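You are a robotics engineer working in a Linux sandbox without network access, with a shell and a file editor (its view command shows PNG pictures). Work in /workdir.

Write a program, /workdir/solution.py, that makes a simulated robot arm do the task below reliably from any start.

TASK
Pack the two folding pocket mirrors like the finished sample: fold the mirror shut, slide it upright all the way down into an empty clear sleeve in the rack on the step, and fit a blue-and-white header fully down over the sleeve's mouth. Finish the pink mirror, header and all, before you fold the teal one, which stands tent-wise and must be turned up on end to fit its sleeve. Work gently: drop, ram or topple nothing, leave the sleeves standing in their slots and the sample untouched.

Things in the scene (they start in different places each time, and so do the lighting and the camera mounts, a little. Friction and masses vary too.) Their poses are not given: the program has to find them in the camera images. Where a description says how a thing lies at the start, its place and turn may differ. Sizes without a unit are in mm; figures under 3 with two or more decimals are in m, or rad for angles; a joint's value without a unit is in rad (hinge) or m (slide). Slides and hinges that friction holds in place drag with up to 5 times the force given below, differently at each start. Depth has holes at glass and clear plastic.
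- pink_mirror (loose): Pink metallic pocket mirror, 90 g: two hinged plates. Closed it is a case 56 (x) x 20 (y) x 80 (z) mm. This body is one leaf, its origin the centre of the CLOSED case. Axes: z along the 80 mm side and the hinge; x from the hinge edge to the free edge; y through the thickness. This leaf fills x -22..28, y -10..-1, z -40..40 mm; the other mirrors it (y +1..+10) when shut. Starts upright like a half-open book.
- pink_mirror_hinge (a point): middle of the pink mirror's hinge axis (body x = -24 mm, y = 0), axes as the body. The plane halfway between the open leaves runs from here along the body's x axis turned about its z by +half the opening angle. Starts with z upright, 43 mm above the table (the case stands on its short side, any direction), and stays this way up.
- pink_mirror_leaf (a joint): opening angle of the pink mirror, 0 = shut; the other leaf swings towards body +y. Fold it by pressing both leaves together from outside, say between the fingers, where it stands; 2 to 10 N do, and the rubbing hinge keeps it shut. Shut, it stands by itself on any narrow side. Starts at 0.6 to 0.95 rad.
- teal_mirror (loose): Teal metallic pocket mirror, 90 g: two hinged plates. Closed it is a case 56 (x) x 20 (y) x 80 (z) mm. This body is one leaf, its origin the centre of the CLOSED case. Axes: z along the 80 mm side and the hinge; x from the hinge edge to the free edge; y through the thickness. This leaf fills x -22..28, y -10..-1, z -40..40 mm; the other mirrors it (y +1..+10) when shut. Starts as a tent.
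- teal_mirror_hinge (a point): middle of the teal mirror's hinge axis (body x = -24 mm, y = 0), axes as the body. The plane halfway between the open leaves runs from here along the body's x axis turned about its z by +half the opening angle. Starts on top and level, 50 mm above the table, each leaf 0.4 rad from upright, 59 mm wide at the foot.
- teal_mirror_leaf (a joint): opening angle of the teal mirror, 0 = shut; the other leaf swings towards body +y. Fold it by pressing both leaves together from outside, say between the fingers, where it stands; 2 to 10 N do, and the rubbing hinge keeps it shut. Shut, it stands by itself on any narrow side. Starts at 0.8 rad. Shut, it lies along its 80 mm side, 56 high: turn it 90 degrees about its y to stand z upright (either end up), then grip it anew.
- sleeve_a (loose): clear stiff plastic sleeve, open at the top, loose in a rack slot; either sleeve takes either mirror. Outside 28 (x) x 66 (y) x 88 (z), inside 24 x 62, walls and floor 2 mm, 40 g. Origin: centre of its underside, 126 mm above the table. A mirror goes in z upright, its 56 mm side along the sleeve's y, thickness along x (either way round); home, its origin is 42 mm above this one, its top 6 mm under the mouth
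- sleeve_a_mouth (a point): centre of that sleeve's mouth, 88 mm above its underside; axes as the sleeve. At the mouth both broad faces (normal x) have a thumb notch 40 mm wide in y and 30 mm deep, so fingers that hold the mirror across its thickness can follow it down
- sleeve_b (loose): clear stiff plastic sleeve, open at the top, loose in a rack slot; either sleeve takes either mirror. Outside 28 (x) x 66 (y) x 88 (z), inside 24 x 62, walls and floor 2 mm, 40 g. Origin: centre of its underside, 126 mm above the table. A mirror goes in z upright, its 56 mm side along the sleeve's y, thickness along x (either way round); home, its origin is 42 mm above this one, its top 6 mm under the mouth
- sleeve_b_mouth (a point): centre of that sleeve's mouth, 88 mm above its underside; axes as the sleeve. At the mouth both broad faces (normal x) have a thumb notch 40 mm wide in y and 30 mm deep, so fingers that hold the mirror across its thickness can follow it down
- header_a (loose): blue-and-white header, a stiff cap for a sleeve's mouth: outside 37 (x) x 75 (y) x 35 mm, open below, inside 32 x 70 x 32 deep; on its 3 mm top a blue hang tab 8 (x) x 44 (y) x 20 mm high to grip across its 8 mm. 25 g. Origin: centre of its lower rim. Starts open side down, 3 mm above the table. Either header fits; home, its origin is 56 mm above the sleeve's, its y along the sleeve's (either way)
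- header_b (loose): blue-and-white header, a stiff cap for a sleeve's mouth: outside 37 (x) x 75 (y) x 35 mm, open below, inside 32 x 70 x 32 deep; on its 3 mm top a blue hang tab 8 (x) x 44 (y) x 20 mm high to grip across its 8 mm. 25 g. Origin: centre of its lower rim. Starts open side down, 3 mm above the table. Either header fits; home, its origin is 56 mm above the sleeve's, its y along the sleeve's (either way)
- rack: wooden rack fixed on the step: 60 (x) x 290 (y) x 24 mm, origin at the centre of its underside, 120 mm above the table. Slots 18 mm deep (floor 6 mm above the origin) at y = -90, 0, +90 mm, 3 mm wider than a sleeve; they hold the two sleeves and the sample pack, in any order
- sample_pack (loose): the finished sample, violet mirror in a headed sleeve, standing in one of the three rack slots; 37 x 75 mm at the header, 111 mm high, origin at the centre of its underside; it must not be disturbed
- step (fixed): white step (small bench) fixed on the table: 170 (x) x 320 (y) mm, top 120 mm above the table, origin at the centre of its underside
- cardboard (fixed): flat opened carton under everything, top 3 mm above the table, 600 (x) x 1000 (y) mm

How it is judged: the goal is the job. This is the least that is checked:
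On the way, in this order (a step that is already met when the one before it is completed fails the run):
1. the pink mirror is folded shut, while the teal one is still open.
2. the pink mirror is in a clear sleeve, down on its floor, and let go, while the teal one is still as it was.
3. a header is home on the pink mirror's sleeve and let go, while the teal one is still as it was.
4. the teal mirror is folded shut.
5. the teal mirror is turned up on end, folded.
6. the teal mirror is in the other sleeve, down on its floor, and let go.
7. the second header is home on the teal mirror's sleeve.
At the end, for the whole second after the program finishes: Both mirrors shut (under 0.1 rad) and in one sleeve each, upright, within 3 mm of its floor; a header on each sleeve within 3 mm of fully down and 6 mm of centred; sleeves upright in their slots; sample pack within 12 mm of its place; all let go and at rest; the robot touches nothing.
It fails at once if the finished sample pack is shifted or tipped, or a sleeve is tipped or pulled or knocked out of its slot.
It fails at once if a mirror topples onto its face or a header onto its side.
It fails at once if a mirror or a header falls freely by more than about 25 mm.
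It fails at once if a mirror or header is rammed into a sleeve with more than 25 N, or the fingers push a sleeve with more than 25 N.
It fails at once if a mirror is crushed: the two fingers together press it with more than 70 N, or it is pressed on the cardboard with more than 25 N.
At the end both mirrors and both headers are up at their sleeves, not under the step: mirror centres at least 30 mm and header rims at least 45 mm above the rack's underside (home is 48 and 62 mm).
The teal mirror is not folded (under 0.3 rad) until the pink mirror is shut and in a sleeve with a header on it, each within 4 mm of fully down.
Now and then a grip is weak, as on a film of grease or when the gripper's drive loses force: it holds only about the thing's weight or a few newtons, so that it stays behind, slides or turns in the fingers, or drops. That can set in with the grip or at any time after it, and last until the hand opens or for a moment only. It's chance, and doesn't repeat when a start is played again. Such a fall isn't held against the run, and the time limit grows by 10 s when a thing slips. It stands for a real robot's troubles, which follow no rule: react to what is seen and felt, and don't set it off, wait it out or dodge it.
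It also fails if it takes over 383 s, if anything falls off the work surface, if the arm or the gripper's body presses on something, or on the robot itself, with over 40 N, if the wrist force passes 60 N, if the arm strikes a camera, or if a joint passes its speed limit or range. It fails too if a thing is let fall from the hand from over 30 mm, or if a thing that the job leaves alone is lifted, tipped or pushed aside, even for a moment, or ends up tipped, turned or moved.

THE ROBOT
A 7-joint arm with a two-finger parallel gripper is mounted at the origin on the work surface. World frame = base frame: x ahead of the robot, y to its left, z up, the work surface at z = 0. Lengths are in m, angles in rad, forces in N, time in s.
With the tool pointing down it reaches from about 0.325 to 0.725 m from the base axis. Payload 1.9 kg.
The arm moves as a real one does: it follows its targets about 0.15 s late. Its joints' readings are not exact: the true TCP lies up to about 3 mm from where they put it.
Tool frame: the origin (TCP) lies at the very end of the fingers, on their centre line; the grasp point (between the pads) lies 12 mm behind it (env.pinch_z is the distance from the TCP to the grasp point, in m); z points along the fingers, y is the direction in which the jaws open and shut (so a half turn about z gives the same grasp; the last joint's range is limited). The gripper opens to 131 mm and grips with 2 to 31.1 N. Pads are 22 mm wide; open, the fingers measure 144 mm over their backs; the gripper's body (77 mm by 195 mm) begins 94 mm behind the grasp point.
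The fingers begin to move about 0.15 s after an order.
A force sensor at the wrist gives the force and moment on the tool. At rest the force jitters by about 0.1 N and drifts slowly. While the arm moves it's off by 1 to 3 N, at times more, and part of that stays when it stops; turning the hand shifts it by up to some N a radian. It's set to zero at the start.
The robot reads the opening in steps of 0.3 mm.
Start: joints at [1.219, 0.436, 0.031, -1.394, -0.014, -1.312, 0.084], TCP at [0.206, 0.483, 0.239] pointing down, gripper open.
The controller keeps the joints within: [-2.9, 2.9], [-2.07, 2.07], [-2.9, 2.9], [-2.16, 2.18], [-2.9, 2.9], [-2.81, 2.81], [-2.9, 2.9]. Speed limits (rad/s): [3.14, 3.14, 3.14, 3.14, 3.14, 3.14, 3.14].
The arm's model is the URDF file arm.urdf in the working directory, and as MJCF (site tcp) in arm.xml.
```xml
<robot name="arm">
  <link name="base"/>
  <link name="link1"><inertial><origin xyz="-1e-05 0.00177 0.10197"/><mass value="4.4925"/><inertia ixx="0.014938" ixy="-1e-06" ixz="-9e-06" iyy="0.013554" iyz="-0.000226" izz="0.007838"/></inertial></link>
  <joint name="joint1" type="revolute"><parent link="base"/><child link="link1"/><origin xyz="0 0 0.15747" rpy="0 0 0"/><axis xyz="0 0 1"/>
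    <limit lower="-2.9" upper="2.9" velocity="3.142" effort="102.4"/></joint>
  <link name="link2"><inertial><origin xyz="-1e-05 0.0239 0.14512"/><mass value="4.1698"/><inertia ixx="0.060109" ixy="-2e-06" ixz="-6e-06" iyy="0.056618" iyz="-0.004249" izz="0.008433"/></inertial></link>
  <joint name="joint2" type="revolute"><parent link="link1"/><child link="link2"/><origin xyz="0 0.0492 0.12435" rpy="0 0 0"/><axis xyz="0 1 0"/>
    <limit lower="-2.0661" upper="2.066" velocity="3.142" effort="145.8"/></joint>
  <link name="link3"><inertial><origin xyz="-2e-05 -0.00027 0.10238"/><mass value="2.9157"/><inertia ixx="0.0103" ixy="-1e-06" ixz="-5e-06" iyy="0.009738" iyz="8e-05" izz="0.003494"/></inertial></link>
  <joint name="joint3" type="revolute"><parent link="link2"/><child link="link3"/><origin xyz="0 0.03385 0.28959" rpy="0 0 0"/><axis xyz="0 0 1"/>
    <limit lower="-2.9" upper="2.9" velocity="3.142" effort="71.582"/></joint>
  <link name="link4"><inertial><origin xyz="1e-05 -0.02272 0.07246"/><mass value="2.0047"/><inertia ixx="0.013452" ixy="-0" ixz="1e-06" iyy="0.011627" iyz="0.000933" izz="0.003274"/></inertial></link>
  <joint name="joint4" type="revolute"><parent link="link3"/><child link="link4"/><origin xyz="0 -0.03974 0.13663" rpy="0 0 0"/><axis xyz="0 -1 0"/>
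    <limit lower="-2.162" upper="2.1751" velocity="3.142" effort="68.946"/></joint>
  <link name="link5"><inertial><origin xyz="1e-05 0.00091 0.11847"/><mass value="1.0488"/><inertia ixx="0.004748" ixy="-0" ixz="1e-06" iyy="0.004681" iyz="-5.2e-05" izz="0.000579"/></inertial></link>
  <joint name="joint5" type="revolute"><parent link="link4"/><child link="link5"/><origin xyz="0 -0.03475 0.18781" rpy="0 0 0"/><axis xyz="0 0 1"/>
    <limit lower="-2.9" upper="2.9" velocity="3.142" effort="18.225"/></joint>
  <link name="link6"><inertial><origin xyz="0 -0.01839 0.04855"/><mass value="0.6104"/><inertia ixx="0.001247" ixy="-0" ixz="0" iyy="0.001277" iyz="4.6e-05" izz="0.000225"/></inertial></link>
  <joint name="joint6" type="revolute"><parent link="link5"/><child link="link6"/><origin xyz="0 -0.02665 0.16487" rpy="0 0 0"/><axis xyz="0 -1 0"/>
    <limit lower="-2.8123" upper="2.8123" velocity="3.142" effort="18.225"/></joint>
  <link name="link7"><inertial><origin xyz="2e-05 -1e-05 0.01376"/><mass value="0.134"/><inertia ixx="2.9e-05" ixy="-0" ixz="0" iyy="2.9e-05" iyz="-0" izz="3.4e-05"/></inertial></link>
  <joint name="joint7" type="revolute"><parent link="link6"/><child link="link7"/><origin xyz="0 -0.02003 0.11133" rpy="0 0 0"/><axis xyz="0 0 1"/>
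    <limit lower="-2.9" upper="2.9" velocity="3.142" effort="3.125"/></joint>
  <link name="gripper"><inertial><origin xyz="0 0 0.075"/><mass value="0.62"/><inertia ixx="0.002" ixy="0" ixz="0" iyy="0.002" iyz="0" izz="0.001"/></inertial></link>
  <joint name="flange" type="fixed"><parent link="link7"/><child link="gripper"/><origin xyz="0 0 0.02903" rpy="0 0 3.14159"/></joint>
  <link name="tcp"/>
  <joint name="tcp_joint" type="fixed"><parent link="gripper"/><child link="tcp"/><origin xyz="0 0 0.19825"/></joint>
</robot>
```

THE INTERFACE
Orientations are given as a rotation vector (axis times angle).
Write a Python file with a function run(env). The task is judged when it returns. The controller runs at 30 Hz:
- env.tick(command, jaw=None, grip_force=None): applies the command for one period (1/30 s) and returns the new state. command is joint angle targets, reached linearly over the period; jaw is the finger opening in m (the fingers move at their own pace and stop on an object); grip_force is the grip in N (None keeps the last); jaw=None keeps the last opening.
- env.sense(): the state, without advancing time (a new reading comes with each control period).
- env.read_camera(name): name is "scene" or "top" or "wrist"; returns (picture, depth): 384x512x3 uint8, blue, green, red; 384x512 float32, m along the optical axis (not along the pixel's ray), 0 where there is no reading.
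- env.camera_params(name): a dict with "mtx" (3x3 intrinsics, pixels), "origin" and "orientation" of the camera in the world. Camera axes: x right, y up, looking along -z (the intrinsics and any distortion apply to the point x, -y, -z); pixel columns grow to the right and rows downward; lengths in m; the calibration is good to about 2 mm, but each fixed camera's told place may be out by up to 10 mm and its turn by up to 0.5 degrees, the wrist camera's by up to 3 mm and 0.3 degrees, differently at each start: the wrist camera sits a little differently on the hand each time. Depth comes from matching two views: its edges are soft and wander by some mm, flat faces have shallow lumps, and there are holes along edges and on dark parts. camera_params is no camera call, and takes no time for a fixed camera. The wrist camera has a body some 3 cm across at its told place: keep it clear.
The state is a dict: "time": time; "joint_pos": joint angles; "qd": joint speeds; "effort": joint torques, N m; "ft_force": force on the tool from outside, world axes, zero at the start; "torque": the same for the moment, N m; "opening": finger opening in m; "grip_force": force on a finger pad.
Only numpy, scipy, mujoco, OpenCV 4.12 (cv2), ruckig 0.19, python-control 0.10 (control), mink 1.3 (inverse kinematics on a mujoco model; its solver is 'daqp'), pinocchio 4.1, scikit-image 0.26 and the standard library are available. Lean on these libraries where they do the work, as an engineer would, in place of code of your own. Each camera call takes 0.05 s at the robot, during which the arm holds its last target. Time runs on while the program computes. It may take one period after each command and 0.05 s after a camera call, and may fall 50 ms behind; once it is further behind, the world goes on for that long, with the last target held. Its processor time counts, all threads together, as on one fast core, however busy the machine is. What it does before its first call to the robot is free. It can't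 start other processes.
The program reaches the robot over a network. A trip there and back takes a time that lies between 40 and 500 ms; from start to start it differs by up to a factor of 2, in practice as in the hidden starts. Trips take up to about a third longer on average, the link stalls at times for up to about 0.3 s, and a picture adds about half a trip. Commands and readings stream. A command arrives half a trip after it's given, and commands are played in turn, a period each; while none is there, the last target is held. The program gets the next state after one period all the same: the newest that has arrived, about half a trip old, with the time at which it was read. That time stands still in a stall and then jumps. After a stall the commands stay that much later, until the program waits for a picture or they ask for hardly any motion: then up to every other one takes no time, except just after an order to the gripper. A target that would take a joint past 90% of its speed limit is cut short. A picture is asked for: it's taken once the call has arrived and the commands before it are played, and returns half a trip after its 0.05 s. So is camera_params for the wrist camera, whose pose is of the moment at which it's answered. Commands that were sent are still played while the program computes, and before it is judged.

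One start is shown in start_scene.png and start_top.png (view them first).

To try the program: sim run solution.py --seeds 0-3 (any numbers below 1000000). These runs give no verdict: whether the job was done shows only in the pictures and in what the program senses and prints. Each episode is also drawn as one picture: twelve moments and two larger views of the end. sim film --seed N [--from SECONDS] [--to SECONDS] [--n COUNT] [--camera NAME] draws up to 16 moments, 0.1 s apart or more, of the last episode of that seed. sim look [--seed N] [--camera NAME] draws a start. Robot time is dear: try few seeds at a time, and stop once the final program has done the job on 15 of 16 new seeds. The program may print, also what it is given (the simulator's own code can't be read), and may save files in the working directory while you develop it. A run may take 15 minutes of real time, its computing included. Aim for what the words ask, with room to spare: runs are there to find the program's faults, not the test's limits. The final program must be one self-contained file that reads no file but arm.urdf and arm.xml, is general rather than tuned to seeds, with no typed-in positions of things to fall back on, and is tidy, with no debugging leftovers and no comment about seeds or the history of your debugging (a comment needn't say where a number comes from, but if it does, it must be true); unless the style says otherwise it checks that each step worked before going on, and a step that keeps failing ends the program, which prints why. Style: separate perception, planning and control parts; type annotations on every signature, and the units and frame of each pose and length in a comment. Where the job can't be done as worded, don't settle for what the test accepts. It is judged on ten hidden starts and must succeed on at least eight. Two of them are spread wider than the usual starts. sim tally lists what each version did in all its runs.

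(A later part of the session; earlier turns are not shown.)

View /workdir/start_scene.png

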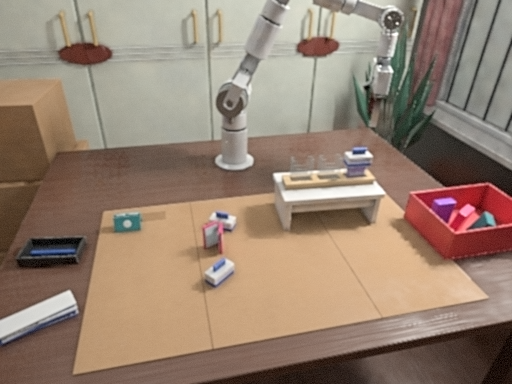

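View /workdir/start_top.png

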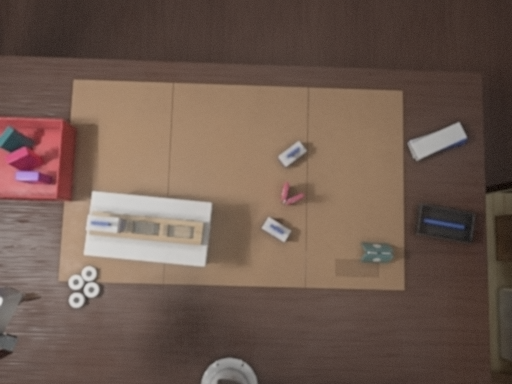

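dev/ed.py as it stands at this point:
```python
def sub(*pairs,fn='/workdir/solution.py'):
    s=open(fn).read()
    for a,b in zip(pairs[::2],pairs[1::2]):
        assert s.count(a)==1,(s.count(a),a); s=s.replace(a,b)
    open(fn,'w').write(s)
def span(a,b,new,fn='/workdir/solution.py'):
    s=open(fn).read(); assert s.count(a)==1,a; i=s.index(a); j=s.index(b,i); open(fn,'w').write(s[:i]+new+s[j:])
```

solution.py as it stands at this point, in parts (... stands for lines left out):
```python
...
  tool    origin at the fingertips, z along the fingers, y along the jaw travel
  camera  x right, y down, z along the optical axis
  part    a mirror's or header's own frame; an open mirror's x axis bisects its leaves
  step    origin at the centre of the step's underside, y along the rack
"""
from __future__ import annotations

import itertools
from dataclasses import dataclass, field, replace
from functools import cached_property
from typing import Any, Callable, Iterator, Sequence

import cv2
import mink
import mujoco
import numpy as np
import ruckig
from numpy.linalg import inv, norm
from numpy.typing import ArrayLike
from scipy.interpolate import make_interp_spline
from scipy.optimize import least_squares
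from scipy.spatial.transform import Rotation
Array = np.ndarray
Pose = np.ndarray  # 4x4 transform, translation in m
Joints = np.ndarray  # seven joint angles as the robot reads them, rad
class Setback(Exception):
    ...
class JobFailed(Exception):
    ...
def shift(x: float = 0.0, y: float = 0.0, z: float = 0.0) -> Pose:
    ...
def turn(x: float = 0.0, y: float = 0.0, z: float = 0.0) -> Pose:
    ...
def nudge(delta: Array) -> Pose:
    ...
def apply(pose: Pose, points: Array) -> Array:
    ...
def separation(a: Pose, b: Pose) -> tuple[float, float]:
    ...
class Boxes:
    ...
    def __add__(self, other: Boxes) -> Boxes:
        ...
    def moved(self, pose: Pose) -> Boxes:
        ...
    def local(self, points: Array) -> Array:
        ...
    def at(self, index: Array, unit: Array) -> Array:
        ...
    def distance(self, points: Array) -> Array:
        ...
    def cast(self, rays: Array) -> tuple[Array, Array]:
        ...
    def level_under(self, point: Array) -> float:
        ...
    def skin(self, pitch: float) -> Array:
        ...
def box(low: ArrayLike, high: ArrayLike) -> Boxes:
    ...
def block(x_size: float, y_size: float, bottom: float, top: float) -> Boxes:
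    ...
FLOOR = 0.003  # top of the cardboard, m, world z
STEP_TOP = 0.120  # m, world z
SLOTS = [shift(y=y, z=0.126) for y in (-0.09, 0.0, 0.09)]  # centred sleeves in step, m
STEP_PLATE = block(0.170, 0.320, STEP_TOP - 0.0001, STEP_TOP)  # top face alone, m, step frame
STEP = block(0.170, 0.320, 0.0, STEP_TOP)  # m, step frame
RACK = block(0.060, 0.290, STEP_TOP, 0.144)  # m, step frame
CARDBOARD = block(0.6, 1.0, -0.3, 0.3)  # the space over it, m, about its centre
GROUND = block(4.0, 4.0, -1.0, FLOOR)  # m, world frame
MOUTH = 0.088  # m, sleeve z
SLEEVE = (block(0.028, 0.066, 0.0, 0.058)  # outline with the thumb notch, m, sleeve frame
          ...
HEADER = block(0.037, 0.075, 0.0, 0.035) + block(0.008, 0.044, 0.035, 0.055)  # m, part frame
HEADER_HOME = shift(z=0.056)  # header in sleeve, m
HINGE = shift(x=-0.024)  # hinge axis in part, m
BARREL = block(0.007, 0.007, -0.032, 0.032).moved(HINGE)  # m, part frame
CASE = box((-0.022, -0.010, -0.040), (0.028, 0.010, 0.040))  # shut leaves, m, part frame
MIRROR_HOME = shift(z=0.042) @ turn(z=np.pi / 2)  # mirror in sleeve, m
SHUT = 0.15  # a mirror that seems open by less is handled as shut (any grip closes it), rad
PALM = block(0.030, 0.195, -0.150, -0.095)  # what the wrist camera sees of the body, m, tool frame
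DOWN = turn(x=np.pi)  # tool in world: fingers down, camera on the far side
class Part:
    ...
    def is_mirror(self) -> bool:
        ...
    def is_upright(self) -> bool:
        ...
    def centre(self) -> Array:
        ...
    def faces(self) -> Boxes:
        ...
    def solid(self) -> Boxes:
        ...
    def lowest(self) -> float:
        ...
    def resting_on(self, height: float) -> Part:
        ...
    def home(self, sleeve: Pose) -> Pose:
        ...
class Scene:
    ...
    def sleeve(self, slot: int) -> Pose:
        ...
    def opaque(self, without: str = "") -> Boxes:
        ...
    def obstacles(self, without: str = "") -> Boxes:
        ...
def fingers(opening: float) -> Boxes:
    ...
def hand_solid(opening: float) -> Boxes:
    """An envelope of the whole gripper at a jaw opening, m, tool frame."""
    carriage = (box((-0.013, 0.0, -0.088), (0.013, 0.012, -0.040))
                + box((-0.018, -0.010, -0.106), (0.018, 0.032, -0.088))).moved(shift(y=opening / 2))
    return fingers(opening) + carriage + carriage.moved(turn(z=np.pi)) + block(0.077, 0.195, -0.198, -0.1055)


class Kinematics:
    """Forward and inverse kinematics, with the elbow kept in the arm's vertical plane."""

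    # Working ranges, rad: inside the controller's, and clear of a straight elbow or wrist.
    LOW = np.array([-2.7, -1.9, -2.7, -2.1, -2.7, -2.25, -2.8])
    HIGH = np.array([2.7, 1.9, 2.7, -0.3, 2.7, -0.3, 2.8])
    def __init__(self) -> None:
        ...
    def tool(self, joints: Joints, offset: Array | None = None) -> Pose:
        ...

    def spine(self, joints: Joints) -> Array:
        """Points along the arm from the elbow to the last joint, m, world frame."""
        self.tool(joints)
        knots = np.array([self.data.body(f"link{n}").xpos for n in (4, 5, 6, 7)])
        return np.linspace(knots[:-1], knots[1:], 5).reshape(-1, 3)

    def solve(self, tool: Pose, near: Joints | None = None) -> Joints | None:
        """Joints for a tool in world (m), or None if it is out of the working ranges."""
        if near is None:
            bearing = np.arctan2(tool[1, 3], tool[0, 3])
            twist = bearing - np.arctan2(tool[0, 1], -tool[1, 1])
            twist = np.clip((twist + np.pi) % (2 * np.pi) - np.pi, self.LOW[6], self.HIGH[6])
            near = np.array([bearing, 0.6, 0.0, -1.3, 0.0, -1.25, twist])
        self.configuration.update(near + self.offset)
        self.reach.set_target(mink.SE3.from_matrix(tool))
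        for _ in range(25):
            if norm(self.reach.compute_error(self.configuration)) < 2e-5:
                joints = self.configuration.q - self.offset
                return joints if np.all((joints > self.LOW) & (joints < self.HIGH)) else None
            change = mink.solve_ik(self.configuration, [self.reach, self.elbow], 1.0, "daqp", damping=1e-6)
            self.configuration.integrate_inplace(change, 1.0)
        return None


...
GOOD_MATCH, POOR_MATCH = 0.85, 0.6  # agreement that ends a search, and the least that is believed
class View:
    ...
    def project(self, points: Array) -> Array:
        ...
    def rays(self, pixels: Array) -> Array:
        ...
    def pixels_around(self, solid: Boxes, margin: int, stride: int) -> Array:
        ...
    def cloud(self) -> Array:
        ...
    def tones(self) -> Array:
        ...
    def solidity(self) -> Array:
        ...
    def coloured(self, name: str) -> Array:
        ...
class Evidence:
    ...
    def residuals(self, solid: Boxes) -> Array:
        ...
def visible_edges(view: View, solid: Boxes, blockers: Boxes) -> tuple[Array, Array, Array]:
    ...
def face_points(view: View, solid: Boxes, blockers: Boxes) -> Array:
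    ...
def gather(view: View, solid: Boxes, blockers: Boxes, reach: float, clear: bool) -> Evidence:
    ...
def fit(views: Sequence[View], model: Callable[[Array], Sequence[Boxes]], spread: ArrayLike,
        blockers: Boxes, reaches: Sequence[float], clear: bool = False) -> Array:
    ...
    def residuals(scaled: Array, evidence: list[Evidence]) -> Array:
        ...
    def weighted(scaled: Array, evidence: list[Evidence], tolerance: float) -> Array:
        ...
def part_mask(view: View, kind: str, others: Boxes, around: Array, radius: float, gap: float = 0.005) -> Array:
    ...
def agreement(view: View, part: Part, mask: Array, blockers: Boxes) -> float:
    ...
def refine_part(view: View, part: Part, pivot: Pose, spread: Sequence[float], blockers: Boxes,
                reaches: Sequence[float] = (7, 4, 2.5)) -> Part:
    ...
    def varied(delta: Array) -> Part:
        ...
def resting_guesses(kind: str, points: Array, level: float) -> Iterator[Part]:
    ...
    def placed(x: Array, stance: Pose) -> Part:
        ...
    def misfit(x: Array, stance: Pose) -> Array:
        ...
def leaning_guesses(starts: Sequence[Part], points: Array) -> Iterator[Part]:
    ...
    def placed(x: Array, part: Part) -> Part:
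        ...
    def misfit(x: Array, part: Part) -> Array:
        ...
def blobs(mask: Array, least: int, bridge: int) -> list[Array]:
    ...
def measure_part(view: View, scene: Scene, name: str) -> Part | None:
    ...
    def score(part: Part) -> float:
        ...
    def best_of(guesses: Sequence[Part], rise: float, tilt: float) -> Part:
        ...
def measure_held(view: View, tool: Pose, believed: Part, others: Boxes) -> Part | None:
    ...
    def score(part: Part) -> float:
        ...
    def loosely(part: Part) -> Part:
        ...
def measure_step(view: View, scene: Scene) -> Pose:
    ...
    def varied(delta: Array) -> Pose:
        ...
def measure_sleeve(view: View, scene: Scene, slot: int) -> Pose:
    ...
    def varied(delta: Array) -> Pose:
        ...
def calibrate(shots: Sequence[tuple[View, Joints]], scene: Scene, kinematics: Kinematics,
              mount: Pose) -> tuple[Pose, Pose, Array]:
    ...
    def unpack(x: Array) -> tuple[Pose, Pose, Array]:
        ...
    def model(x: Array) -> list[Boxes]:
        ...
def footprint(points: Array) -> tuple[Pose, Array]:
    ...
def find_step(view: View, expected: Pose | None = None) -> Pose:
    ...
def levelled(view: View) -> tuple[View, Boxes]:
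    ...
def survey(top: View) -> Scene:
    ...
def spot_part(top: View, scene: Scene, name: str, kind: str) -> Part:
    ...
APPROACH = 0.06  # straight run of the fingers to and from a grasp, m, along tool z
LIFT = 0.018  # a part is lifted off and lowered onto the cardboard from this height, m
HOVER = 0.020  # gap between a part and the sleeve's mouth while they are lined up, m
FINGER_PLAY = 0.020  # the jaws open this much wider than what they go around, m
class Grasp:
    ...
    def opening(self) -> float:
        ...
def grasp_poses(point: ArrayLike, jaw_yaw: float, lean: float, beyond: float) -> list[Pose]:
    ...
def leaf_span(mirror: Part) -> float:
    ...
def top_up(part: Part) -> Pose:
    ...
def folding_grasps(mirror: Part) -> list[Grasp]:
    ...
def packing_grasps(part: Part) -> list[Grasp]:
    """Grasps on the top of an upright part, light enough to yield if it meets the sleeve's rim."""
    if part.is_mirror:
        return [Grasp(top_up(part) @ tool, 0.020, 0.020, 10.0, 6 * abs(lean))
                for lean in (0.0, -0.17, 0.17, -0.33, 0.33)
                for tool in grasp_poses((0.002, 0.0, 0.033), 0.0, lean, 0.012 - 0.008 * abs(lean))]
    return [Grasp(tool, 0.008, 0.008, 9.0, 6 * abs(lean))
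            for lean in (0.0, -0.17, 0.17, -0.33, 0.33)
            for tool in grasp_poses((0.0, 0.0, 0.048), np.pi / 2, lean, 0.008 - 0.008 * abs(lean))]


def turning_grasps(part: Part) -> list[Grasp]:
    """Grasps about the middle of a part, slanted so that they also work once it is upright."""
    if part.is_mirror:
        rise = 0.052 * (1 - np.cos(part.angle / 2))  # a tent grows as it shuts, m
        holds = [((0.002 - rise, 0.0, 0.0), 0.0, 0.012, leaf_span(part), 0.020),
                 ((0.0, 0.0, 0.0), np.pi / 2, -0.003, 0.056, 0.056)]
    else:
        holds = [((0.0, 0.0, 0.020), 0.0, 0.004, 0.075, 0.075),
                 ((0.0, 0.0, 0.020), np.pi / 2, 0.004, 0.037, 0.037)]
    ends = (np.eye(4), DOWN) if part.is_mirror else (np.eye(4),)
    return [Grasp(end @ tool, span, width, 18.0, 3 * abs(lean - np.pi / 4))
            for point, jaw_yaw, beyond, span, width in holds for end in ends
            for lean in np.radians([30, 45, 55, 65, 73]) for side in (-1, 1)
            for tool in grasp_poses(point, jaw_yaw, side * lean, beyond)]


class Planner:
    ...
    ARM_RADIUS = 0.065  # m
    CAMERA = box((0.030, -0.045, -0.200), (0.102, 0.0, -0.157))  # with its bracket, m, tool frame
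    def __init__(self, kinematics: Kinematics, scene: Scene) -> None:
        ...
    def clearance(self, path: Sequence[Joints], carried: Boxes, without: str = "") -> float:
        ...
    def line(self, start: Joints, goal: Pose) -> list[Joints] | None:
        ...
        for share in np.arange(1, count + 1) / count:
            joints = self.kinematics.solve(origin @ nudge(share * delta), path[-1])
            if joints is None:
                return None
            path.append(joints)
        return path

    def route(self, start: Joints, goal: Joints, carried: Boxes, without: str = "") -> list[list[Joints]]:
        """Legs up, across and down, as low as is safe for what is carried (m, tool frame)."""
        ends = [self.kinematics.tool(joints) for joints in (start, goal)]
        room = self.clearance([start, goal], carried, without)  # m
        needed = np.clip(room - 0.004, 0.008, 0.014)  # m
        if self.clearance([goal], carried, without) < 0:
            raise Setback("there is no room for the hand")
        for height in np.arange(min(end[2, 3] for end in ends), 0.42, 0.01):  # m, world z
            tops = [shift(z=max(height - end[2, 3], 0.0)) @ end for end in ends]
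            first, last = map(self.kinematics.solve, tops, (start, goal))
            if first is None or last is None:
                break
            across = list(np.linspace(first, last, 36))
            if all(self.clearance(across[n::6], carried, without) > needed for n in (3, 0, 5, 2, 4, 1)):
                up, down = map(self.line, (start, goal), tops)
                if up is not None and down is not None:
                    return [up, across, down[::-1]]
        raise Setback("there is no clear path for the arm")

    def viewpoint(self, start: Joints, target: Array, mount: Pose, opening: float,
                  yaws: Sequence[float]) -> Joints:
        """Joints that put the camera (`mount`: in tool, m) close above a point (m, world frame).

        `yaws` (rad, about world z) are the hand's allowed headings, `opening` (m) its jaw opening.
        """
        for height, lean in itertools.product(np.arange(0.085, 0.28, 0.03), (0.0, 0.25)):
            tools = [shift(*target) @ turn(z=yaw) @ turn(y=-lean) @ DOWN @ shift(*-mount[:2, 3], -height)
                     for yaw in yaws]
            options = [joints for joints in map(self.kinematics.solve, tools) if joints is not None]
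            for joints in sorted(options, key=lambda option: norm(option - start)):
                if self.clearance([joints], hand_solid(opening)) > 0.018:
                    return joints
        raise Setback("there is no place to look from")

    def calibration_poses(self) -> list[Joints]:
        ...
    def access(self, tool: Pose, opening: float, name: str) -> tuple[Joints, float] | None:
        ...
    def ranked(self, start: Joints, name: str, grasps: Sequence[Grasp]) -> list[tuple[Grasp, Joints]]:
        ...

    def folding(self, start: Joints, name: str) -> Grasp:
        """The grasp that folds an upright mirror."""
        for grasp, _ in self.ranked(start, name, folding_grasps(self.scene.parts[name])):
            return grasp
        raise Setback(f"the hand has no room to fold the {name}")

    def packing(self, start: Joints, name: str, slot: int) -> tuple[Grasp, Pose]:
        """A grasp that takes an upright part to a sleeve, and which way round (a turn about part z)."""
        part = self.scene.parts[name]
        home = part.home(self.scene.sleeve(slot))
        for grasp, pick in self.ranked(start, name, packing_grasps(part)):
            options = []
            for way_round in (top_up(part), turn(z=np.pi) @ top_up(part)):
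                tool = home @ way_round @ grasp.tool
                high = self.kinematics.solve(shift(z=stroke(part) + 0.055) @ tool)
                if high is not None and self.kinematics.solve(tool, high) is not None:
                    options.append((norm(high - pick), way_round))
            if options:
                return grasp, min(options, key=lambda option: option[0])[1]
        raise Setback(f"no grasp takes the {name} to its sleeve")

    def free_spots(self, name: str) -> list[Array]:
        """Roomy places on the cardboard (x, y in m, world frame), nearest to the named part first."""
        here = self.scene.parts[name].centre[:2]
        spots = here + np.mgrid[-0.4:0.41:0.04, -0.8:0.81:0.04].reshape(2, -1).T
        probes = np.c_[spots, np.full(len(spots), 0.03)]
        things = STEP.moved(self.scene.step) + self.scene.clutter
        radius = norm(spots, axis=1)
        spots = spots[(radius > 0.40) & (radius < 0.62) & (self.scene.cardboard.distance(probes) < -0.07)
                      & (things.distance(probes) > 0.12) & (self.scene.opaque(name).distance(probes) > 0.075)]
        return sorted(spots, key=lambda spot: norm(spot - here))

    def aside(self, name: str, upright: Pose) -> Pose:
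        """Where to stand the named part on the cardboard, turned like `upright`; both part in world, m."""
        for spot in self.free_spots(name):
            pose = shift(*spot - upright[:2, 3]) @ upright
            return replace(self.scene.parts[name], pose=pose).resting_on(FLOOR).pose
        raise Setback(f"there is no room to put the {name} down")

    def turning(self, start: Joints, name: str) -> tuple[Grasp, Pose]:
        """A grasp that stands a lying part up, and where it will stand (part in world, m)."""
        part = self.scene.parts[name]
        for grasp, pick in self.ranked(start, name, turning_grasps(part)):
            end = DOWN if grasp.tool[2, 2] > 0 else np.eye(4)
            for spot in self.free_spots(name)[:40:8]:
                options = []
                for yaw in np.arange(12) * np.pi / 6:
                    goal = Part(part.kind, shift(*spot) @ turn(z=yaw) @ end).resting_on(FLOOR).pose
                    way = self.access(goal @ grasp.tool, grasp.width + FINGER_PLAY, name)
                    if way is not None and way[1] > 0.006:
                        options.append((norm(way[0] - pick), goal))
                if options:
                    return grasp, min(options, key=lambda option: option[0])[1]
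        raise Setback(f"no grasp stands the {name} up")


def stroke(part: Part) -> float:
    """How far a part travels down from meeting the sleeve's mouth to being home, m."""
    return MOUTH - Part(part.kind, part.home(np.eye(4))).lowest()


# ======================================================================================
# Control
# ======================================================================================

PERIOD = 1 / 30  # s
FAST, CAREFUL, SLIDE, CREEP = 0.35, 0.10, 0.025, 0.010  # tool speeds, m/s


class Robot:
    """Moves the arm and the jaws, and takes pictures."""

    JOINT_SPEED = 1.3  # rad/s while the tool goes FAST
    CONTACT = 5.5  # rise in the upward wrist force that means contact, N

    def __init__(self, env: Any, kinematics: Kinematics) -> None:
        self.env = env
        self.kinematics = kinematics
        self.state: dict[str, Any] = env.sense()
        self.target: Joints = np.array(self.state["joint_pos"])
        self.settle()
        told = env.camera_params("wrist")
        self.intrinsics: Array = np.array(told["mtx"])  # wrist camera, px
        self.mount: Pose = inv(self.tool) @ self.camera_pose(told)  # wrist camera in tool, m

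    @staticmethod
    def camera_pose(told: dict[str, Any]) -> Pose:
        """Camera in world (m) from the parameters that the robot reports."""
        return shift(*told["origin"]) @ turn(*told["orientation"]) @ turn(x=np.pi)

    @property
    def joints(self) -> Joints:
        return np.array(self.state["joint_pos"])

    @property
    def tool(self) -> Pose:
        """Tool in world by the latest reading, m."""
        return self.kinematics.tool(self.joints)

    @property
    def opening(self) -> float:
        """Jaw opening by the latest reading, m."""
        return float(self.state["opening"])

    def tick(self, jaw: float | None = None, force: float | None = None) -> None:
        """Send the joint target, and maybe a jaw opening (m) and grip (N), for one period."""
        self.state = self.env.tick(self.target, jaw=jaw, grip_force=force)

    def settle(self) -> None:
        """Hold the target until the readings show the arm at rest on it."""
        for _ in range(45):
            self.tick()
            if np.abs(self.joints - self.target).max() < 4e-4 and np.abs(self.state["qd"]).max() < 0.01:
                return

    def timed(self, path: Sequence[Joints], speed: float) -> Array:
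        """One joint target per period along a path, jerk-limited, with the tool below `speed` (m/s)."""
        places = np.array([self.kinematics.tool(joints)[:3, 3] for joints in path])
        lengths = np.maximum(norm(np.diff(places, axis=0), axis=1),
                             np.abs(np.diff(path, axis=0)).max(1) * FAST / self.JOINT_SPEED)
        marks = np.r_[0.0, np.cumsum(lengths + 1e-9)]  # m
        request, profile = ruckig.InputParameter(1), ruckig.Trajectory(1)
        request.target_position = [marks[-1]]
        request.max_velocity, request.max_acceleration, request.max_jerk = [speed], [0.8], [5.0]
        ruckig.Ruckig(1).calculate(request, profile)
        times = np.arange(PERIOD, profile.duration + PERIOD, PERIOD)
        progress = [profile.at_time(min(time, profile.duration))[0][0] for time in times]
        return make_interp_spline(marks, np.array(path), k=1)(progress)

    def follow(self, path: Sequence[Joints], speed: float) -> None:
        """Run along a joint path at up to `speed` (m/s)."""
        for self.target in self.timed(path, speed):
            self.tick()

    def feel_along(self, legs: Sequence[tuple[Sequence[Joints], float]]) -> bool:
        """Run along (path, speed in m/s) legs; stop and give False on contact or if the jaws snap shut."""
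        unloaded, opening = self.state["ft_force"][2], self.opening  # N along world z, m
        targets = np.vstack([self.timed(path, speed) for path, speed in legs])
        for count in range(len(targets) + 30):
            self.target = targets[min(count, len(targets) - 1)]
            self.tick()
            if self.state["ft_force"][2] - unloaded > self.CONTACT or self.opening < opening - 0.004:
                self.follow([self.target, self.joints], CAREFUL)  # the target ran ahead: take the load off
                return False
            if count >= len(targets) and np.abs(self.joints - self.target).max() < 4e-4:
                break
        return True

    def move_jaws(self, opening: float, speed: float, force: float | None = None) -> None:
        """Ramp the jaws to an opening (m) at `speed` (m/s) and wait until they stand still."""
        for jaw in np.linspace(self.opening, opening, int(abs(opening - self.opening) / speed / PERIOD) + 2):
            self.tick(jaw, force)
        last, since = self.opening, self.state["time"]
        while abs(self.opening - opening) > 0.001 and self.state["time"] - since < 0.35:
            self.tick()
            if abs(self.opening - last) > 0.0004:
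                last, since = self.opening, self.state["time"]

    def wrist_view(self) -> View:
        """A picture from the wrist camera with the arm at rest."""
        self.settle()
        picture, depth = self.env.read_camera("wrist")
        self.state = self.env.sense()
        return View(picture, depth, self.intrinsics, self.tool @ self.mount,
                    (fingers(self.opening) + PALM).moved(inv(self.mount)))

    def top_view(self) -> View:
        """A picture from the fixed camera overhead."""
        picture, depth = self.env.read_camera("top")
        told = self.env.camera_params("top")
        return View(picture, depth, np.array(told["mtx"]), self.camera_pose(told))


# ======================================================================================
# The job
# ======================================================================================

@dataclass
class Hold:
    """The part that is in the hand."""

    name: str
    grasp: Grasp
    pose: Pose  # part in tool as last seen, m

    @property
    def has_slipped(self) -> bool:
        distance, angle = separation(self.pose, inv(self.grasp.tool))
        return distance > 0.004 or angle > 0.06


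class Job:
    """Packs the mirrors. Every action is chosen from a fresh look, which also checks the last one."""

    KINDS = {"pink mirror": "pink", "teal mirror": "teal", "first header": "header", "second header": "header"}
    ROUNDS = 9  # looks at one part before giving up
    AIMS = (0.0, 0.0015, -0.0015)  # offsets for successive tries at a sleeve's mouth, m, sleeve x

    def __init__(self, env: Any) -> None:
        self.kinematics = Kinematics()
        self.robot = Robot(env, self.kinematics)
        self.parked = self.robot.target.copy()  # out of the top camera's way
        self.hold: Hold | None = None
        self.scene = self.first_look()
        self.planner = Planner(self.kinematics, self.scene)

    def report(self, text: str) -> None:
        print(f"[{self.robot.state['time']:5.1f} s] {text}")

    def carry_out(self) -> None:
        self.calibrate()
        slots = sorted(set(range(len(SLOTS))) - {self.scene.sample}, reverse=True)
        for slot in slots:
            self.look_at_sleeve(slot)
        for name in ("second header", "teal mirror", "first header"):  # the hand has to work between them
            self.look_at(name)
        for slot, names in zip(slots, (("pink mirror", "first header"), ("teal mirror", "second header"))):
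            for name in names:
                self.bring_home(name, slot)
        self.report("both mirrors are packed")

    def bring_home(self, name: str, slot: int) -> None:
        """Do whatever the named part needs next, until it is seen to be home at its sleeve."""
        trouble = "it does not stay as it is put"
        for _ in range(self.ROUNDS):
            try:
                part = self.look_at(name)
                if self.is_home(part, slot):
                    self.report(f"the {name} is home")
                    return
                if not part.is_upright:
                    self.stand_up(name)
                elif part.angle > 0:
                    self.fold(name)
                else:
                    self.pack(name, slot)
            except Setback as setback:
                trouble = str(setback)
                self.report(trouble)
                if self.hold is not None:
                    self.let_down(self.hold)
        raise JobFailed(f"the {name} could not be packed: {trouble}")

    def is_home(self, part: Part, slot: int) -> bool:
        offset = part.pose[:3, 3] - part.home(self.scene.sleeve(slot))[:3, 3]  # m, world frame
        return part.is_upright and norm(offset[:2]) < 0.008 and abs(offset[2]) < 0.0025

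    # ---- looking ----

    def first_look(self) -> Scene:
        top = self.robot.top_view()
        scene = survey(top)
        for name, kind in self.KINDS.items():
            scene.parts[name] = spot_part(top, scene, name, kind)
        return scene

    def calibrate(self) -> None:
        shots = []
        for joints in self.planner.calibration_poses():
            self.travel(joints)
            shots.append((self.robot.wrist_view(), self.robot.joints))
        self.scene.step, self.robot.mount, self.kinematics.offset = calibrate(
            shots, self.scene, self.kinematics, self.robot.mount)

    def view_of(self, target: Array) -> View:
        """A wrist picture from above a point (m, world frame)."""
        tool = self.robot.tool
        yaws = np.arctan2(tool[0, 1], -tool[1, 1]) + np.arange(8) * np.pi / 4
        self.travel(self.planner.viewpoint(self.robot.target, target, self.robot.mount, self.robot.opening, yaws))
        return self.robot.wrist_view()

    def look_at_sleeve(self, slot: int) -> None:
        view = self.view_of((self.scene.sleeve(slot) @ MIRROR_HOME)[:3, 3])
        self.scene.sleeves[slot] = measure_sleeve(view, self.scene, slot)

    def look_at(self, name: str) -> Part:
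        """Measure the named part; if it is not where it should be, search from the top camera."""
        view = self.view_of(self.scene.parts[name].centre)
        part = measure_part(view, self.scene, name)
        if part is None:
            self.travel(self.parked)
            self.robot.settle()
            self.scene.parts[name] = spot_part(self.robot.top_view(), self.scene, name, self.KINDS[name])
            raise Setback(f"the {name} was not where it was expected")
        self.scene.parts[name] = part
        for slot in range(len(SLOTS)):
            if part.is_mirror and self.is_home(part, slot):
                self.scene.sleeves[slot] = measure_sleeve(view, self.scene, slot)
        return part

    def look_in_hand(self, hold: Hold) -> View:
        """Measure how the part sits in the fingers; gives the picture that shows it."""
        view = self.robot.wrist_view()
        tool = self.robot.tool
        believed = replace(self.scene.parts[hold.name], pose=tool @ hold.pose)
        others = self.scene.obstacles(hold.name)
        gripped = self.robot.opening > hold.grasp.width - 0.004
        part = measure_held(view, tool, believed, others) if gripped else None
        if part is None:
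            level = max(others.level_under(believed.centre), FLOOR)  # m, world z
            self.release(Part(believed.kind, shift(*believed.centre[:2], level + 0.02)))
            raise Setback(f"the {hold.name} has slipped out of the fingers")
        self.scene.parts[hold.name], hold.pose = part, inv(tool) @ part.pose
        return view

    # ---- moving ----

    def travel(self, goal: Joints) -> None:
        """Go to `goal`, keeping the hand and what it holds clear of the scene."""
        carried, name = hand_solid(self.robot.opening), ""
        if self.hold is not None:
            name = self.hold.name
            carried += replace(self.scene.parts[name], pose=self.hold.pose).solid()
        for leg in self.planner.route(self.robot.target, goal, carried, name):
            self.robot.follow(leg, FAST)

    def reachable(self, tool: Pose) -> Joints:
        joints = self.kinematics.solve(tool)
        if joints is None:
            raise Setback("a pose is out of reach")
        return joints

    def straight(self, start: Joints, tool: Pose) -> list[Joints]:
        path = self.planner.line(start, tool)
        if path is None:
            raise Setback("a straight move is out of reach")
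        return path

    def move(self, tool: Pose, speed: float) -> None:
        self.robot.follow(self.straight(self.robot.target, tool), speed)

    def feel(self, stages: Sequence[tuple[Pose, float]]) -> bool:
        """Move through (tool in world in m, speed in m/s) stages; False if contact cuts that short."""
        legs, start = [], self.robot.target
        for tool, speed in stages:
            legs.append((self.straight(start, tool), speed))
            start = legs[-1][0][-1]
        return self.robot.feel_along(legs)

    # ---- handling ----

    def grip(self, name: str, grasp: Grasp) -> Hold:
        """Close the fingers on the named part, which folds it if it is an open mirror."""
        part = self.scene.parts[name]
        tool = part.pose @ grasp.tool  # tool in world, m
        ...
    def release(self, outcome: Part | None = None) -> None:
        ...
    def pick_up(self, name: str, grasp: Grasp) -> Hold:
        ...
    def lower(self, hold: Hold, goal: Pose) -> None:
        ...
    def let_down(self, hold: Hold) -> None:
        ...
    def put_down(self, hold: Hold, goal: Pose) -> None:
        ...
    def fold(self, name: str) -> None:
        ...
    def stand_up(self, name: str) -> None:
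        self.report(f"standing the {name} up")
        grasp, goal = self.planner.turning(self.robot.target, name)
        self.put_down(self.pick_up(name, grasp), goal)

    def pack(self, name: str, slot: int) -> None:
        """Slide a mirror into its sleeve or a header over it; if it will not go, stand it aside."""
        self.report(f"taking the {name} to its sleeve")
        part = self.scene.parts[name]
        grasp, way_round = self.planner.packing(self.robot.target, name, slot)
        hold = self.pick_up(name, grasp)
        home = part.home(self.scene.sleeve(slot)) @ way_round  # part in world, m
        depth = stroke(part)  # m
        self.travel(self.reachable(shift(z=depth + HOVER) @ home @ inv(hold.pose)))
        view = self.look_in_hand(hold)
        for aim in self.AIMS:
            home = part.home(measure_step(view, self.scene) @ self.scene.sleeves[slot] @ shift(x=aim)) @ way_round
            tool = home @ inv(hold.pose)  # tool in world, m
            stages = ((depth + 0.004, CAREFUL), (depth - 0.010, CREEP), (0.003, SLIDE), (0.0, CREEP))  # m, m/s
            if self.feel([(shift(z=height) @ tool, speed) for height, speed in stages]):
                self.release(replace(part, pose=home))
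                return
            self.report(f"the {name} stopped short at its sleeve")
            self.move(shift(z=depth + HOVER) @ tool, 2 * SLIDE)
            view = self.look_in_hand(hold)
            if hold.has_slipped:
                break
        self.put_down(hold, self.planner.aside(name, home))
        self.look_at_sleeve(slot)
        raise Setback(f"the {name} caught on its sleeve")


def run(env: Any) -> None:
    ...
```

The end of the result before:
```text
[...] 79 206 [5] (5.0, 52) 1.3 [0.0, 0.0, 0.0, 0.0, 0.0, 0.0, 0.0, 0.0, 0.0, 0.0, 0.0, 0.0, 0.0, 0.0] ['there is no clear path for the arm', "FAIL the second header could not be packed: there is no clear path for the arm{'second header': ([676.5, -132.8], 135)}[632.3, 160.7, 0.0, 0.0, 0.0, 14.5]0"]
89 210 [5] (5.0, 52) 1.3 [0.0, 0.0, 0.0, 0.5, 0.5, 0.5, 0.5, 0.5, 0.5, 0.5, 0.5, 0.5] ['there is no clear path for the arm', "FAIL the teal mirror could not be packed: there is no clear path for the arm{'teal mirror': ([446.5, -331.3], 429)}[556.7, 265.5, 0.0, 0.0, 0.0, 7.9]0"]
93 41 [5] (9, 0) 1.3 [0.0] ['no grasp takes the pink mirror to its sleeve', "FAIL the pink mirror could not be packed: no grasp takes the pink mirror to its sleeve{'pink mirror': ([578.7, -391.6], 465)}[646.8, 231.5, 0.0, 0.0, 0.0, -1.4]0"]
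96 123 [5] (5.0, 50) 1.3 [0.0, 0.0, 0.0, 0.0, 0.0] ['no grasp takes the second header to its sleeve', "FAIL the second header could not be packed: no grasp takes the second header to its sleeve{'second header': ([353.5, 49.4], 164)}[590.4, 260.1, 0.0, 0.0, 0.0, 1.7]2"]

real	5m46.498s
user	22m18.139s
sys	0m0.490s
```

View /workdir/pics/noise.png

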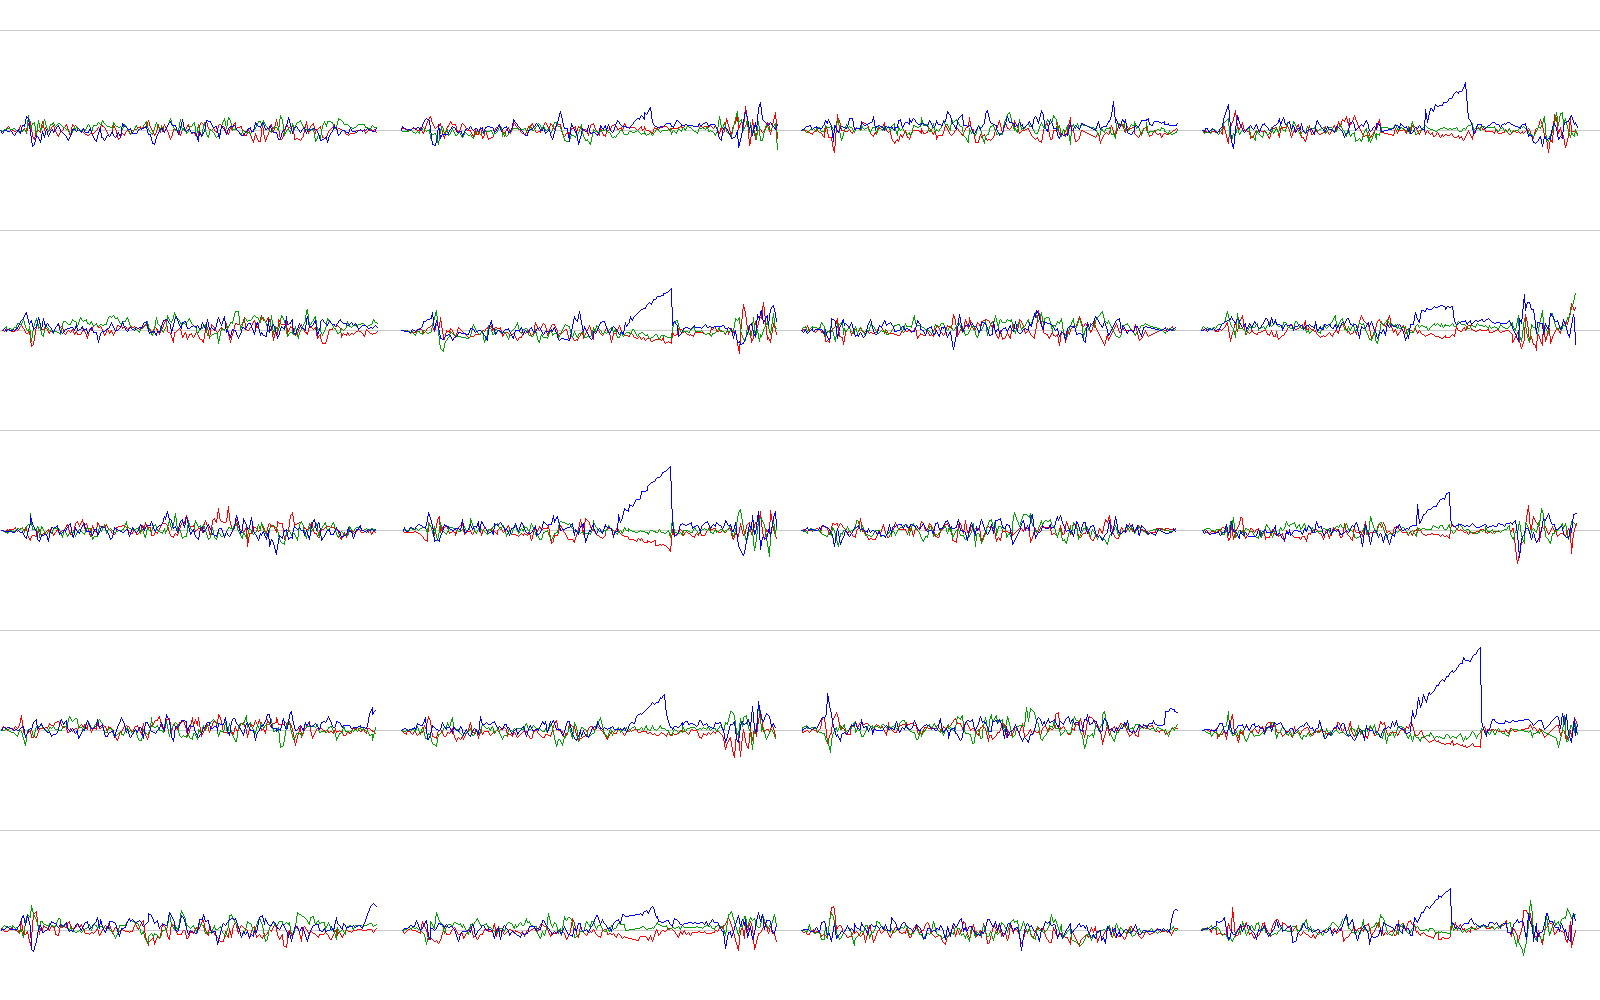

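```bash
cd /workdir/dev; python3 - <<'E'
from ed import *
span('    def route(self','    def viewpoint','''    def climb(self, path: list[Joints], height: float, carried: Boxes, without: str) -> bool:
        """Extend a path up to `height` (m, world z), drawing in towards the base where reach runs out."""
        while (tool := self.kinematics.tool(path[-1]))[2, 3] < height - 0.001:
            inward = -tool[:2, 3] / norm(tool[:2, 3])
            for pull in (0.0, 0.005, 0.012, 0.025):  # m
                joints = self.kinematics.solve(shift(*pull * inward, min(height - tool[2, 3], 0.01)) @ tool, path[-1])
                if joints is not None and (not pull or self.clearance([joints], carried, without) > 0.006):
                    path.append(joints)
                    break
            else:
                return False
        return True

    def route(self, start: Joints, goal: Joints, carried: Boxes, without: str = "") -> list[list[Joints]]:
        """Legs up, across and down, as low as is safe for what is carried (m, tool frame)."""
        room = [self.clearance([joints], carried, without) for joints in (start, goal)]  # m
        if room[1] < 0:
            raise Setback("there is no room for the hand")
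        needed = np.clip(min(room) - 0.004, 0.008, 0.014)  # m
        up, down = [start], [goal]
        lowest = min(self.kinematics.tool(joints)[2, 3] for joints in (start, goal))  # m, world z
        for height in np.arange(lowest, 0.42, 0.01):
            if not all(self.climb(leg, height, carried, without) for leg in (up, down)):
                break
            across = list(np.linspace(up[-1], down[-1], 36))
            if all(self.clearance(across[n::6], carried, without) > needed for n in (3, 0, 5, 2, 4, 1)):
                return [leg for leg in (up, across, down[::-1]) if len(leg) > 1]
        raise Setback("there is no clear path for the arm")

''')
span('    def packing(self','    def free_spots','''    def packing(self, start: Joints, name: str, slot: int) -> tuple[Grasp, Pose] | None:
        """A grasp that takes an upright part to a sleeve, and which way round (a turn of the part frame)."""
        part = self.scene.parts[name]
        home = part.home(self.scene.sleeve(slot))  # part in world, m
        for grasp, pick in self.ranked(start, name, packing_grasps(part)):
            options = []
            for way_round in (top_up(part), turn(z=np.pi) @ top_up(part)):
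                tool = home @ way_round @ grasp.tool  # tool in world, m
                high = self.kinematics.solve(shift(z=stroke(part) + HOVER + 0.010) @ tool)
                if high is not None and self.kinematics.solve(tool, high) is not None:
                    options.append((norm(high - pick), way_round))
            if options:
                return grasp, min(options, key=lambda option: option[0])[1]
        return None

''')
span('    def turning(self','def stroke','''    def placing(self, start: Joints, name: str, grasps: Sequence[Grasp], spots: Sequence[Array],
                stance: Callable[[Grasp], Pose]) -> tuple[Grasp, Pose] | None:
        """A grasp, and a part in world (m) on one of `spots` (m, world frame) where it can be let go.

        `stance` gives the part's turn in the world for a grasp, up to its heading.
        """
        kind = self.scene.parts[name].kind
        for grasp, pick in self.ranked(start, name, grasps):
            for spot in spots:
                options = []
                for yaw in np.arange(12) * np.pi / 6:
                    goal = Part(kind, shift(*spot) @ turn(z=yaw) @ stance(grasp)).resting_on(FLOOR).pose
                    way = self.access(goal @ grasp.tool, grasp.width + FINGER_PLAY, name)
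                    if way is not None and way[1] > 0.006 and self.kinematics.slack(way[0]) > 0.12:
                        options.append((norm(way[0] - pick), goal))
                if options:
                    return grasp, min(options, key=lambda option: option[0])[1]
        return None

    def turning(self, start: Joints, name: str) -> tuple[Grasp, Pose] | None:
        """A grasp that stands a lying part up, and where it will stand (part in world, m)."""
        grasps = middle_grasps(self.scene.parts[name], np.radians([45, 30, 55, 65, 73]))
        return self.placing(start, name, grasps, self.free_spots(name)[:40:10],
                            lambda grasp: DOWN if grasp.tool[2, 2] > 0 else np.eye(4))

    def shifting(self, start: Joints, name: str) -> tuple[Grasp, Pose]:
        """A grasp that moves a part, the same way up, to a handier place (part in world, m)."""
        part = self.scene.parts[name]
        grasps = packing_grasps(part) if part.is_upright else middle_grasps(part, np.radians([90, 75, 60, 45]))
        spots = [spot for spot in self.free_spots(name)
                 if norm(spot - part.centre[:2]) > 0.05 and abs(norm(spot) - 0.49) < 0.05]
        plan = self.placing(start, name, grasps, spots[:12:4], lambda _: shift(*-part.pose[:3, 3]) @ part.pose)
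        if plan is None:
            raise Setback(f"the hand cannot get at the {name}")
        return plan


''')
sub('''def turning_grasps(part: Part) -> list[Grasp]:
    """Grasps about the middle of a part, slanted so that they also work once it is upright."""
''','''def middle_grasps(part: Part, leans: Array) -> list[Grasp]:
    """Grasps about the middle of a part, at `leans` (rad; the first is best) from its z axis."""
    # A hold is: point (m, part frame), jaw yaw (rad), fingertips beyond the point, span, width (m).
''','3 * abs(lean - np.pi / 4))','3 * abs(lean - leans[0]))','for lean in np.radians([30, 45, 55, 65, 73]) for','for lean in leans for',
'''    def solve(self''','''    def slack(self, joints: Joints) -> float:
        """How far the nearest joint is from the end of its working range, rad."""
        return float(np.minimum(joints - self.LOW, self.HIGH - joints).min())

    def solve(self''','if np.all((joints > self.LOW) & (joints < self.HIGH)) else','if self.slack(joints) > 0 else',
'2.7, -0.3, 2.7, -0.3, 2.8','2.7, -0.22, 2.7, -0.3, 2.8',
'grasp_poses((0.002, 0.0, 0.033)','grasp_poses((0.001 - 0.005 * lean, 0.0, 0.033)',
'''        self.report(f"standing the {name} up")
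        grasp, goal = self.planner.turning(self.robot.target, name)
        self.put_down(self.pick_up(name, grasp), goal)
''','''        plan = self.planner.turning(self.robot.target, name)
        if plan is None:
            return self.make_room(name)
        self.report(f"standing the {name} up")
        grasp, goal = plan
        self.put_down(self.pick_up(name, grasp), goal)

    def make_room(self, name: str) -> None:
        grasp, goal = self.planner.shifting(self.robot.target, name)
        self.report(f"moving the {name} to a handier place")
        self.put_down(self.pick_up(name, grasp), goal)
''','''        self.report(f"taking the {name} to its sleeve")
        part = self.scene.parts[name]
        grasp, way_round = self.planner.packing(self.robot.target, name, slot)
''','''        plan = self.planner.packing(self.robot.target, name, slot)
        if plan is None:
            return self.make_room(name)
        self.report(f"taking the {name} to its sleeve")
        part = self.scene.parts[name]
        grasp, way_round = plan
''','''            if self.feel([(shift(z=height) @ tool, speed) for height, speed in stages]):
''','''            limit = CONTACT if part.is_mirror else LIGHT_CONTACT
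            if self.feel([(shift(z=height) @ tool, speed) for height, speed in stages], limit):
''','''    CONTACT = 5.5  # rise in the upward wrist force that means contact, N
''','','''# tool speeds, m/s
''','''# tool speeds, m/s
CONTACT = 2.8  # rise in the upward wrist force that means contact, N
LIGHT_CONTACT = 1.5  # the same for a header, which swings on its tab under little more, N
''','''        self.target: Joints = np.array(self.state["joint_pos"])
''','''        self.target: Joints = np.array(self.state["joint_pos"])
        self.loads: deque[float] = deque([0.0], maxlen=5)  # latest wrist forces, N, along world z
''','''        self.state = self.env.tick(self.target, jaw=jaw, grip_force=force)
''','''        before = self.state["time"]
        self.state = self.env.tick(self.target, jaw=jaw, grip_force=force)
        if self.state["time"] > before:
            self.loads.append(self.state["ft_force"][2])
''','import itertools\n','import itertools\nfrom collections import deque\n')
span('    def feel_along','    def move_jaws','''    def feel_along(self, legs: Sequence[tuple[Sequence[Joints], float]], limit: float) -> None:
        """Run along (path, speed in m/s) legs; stop if pushed up by `limit` (N) or if the jaws snap shut."""
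        unloaded, opening = np.mean(self.loads), self.opening
        targets = np.vstack([self.timed(path, speed) for path, speed in legs])
        for count in range(len(targets) + 20):
            self.target = targets[min(count, len(targets) - 1)]
            self.tick()
            if np.median(self.loads) - unloaded > limit or self.opening < opening - 0.004:
                self.follow([self.target, self.joints], CAREFUL)  # the target ran ahead: take the load off
                return
            if count >= len(targets) and np.abs(self.joints - self.target).max() < 4e-4:
                return

''')
span('    def feel(self','    # ---- handling','''    def feel(self, stages: Sequence[tuple[Pose, float]], limit: float = CONTACT) -> bool:
        """Move through (tool in world in m, speed in m/s) stages until pushed up by `limit` (N).

        Tells whether the tool got to the end, or all but.
        """
        legs, start = [], self.robot.target
        for tool, speed in stages:
            legs.append((self.straight(start, tool), speed))
            start = legs[-1][0][-1]
        self.robot.feel_along(legs, limit)
        return separation(self.kinematics.tool(self.robot.target), stages[-1][0])[0] < 0.0025

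''')
E
cd ..; export OMP_NUM_THREADS=1 OPENBLAS_NUM_THREADS=1; python3 dev/mc.py 0 140; echo TOPPLED; python3 dev/mc.py 0 24 t
```

```text
4 142 [5] (5.0, 49) 1.3 [0.0, 0.0, 0.0, 0.0, 0.5, 0.0, 0.0] ['moving the teal mirror to a handier place']
44 146 [5] (5.0, 50) 1.3 [0.0, 0.0, 0.0, 0.0, 0.5, 0.0, 0.0] ['moving the teal mirror to a handier place']
74 142 [5] (2.1, 78) 1.3 [0.0, 0.0, 0.0, 0.0, 0.5, 0.0, 0.0] ['moving the teal mirror to a handier place']
96 121 [5] (5.0, 49) 1.3 [0.0, 0.0, 0.0, 0.0, 0.0] ['the hand cannot get at the second header', "FAIL the second header could not be packed: the hand cannot get at the second header{'second header': ([353.5, 49.4], 164)}[590.4, 260.1, 0.0, 0.0, 0.0, 1.7]2"]
104 144 [5] (4.7, 49) 1.3 [0.0, 1.0, 1.0, 0.8, 0.5, 0.0, 0.0] ['moving the teal mirror to a handier place']
108 138 [5] (4.7, 50) 1.3 [0.0, 1.0, 1.0, 0.0, 0.0, 1.0] ['a straight move is out of reach']
120 148 [5] (2.1, 83) 1.3 [0.0, 0.0, 0.0, 0.0, 0.5, 0.0, 0.0] ['moving the teal mirror to a handier place']
TOPPLED
3 229 [5] (5.0, 58) 1.3 [1.0, 0.0, 0.0, 0.0, 0.0, 0.0, 0.0, 0.0, 1.0, 0.0, 0.0, 0.5, 0.0] ['moving the first header to a handier place', 'moving the second header to a handier place']
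5 196 [5] (4.7, 66) 1.3 [1.0, 1.0, 0.0, 0.5, 1.0, 0.5, 0.0, 0.0, 0.0] ['moving the first header to a handier place']
9 183 [5] (5.0, 58) 1.3 [0.5, 0.0, 0.0, 0.0, 0.0, 1.0, 0.0, 0.0, 0.0] ['moving the teal mirror to a handier place']
10 76 [5] (5.0, 63) 1.3 [1.0, 0.0] ['the hand cannot get at the first header', "FAIL the first header could not be packed: the hand cannot get at the first header{'first header': ([392.2, -47.2], 216)}[640.3, 181.2, 0.0, 0.0, 0.0, 11.3]1"]
11 254 [5] (2.7, 68) 1.3 [1.0, 0.0, 0.0, 0.0, 0.0, 1.0, 0.0, 0.0, 0.0, 0.0, 0.0, 0.0, 0.0, 0.0, 0.0, 0.0] ['moving the first header to a handier place', 'moving the second header to a handier place', "FAIL the second header could not be packed: it does not stay as it is put{'second header': ([444.5, -95.9], 153)}[458.3, 224.9, 0.0, 0.0, 0.0, 3.5]2"]
12 171 [5] (5.0, 61) 1.3 [1.0, 0.0, 0.0, 0.0, 0.0, 0.0, 0.0, 0.0, 0.0, 0.0, 0.0] ['moving the first header to a handier place', "FAIL the first header could not be packed: it does not stay as it is put{'first header': ([471.0, -3.9], 122)}[485.2, 292.0, 0.0, 0.0, 0.0, -10.7]0"]
13 142 [5] (5.0, 57) 1.3 [1.0, 0.0, 0.0, 0.0, 1.0, 0.0] ['the hand cannot get at the second header', "FAIL the second header could not be packed: the hand cannot get at the second header{'second header': ([350.8, -120.5], 311)}[620.3, 278.3, 0.0, 0.0, 0.0, 10.7]2"]
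15 73 [5] (4.7, 59) 1.3 [1.0, 1.0] ['the hand cannot get at the first header', "FAIL the first header could not be packed: the hand cannot get at the first header{'first header': ([532.4, 52.3], 56)}[582.4, 272.4, 0.0, 0.0, 0.0, -5.3]0"]
16 77 [5] (5.0, 63) 1.3 [1.0, 0.0] ['the hand cannot get at the first header', "FAIL the first header could not be packed: the hand cannot get at the first header{'first header': ([685.1, 72.5], 70)}[554.7, 214.6, 0.0, 0.0, 0.0, -14.0]1"]
18 232 [5] (5.0, 63) 1.3 [1.5, 0.0, 0.0, 0.0, 0.0, 0.0, 1.5, 0.0, 1.0, 0.0, 1.5, 0.0] ['moving the first header to a handier place']
19 182 [5] (5.0, 57) 1.3 [1.0, 0.0, 1.5, 0.0, 1.0, 0.0, 0.0, 1.0, 0.0] ['moving the second header to a handier place']
20 73 [5] (5.0, 60) 1.3 [1.0, 0.0] ['the hand cannot get at the first header', "FAIL the first header could not be packed: the hand cannot get at the first header{'first header': ([358.9, -16.3], 103)}[491.6, 219.2, 0.0, 0.0, 0.0, -13.0]0"]
23 32 [5] (9, 0) 1.3 [] ['the hand cannot get at the pink mirror', "FAIL the pink mirror could not be packed: the hand cannot get at the pink mirror{'pink mirror': ([575.2, 6.7], 75)}[582.7, 246.2, 0.0, 0.0, 0.0, -12.8]1"]
```

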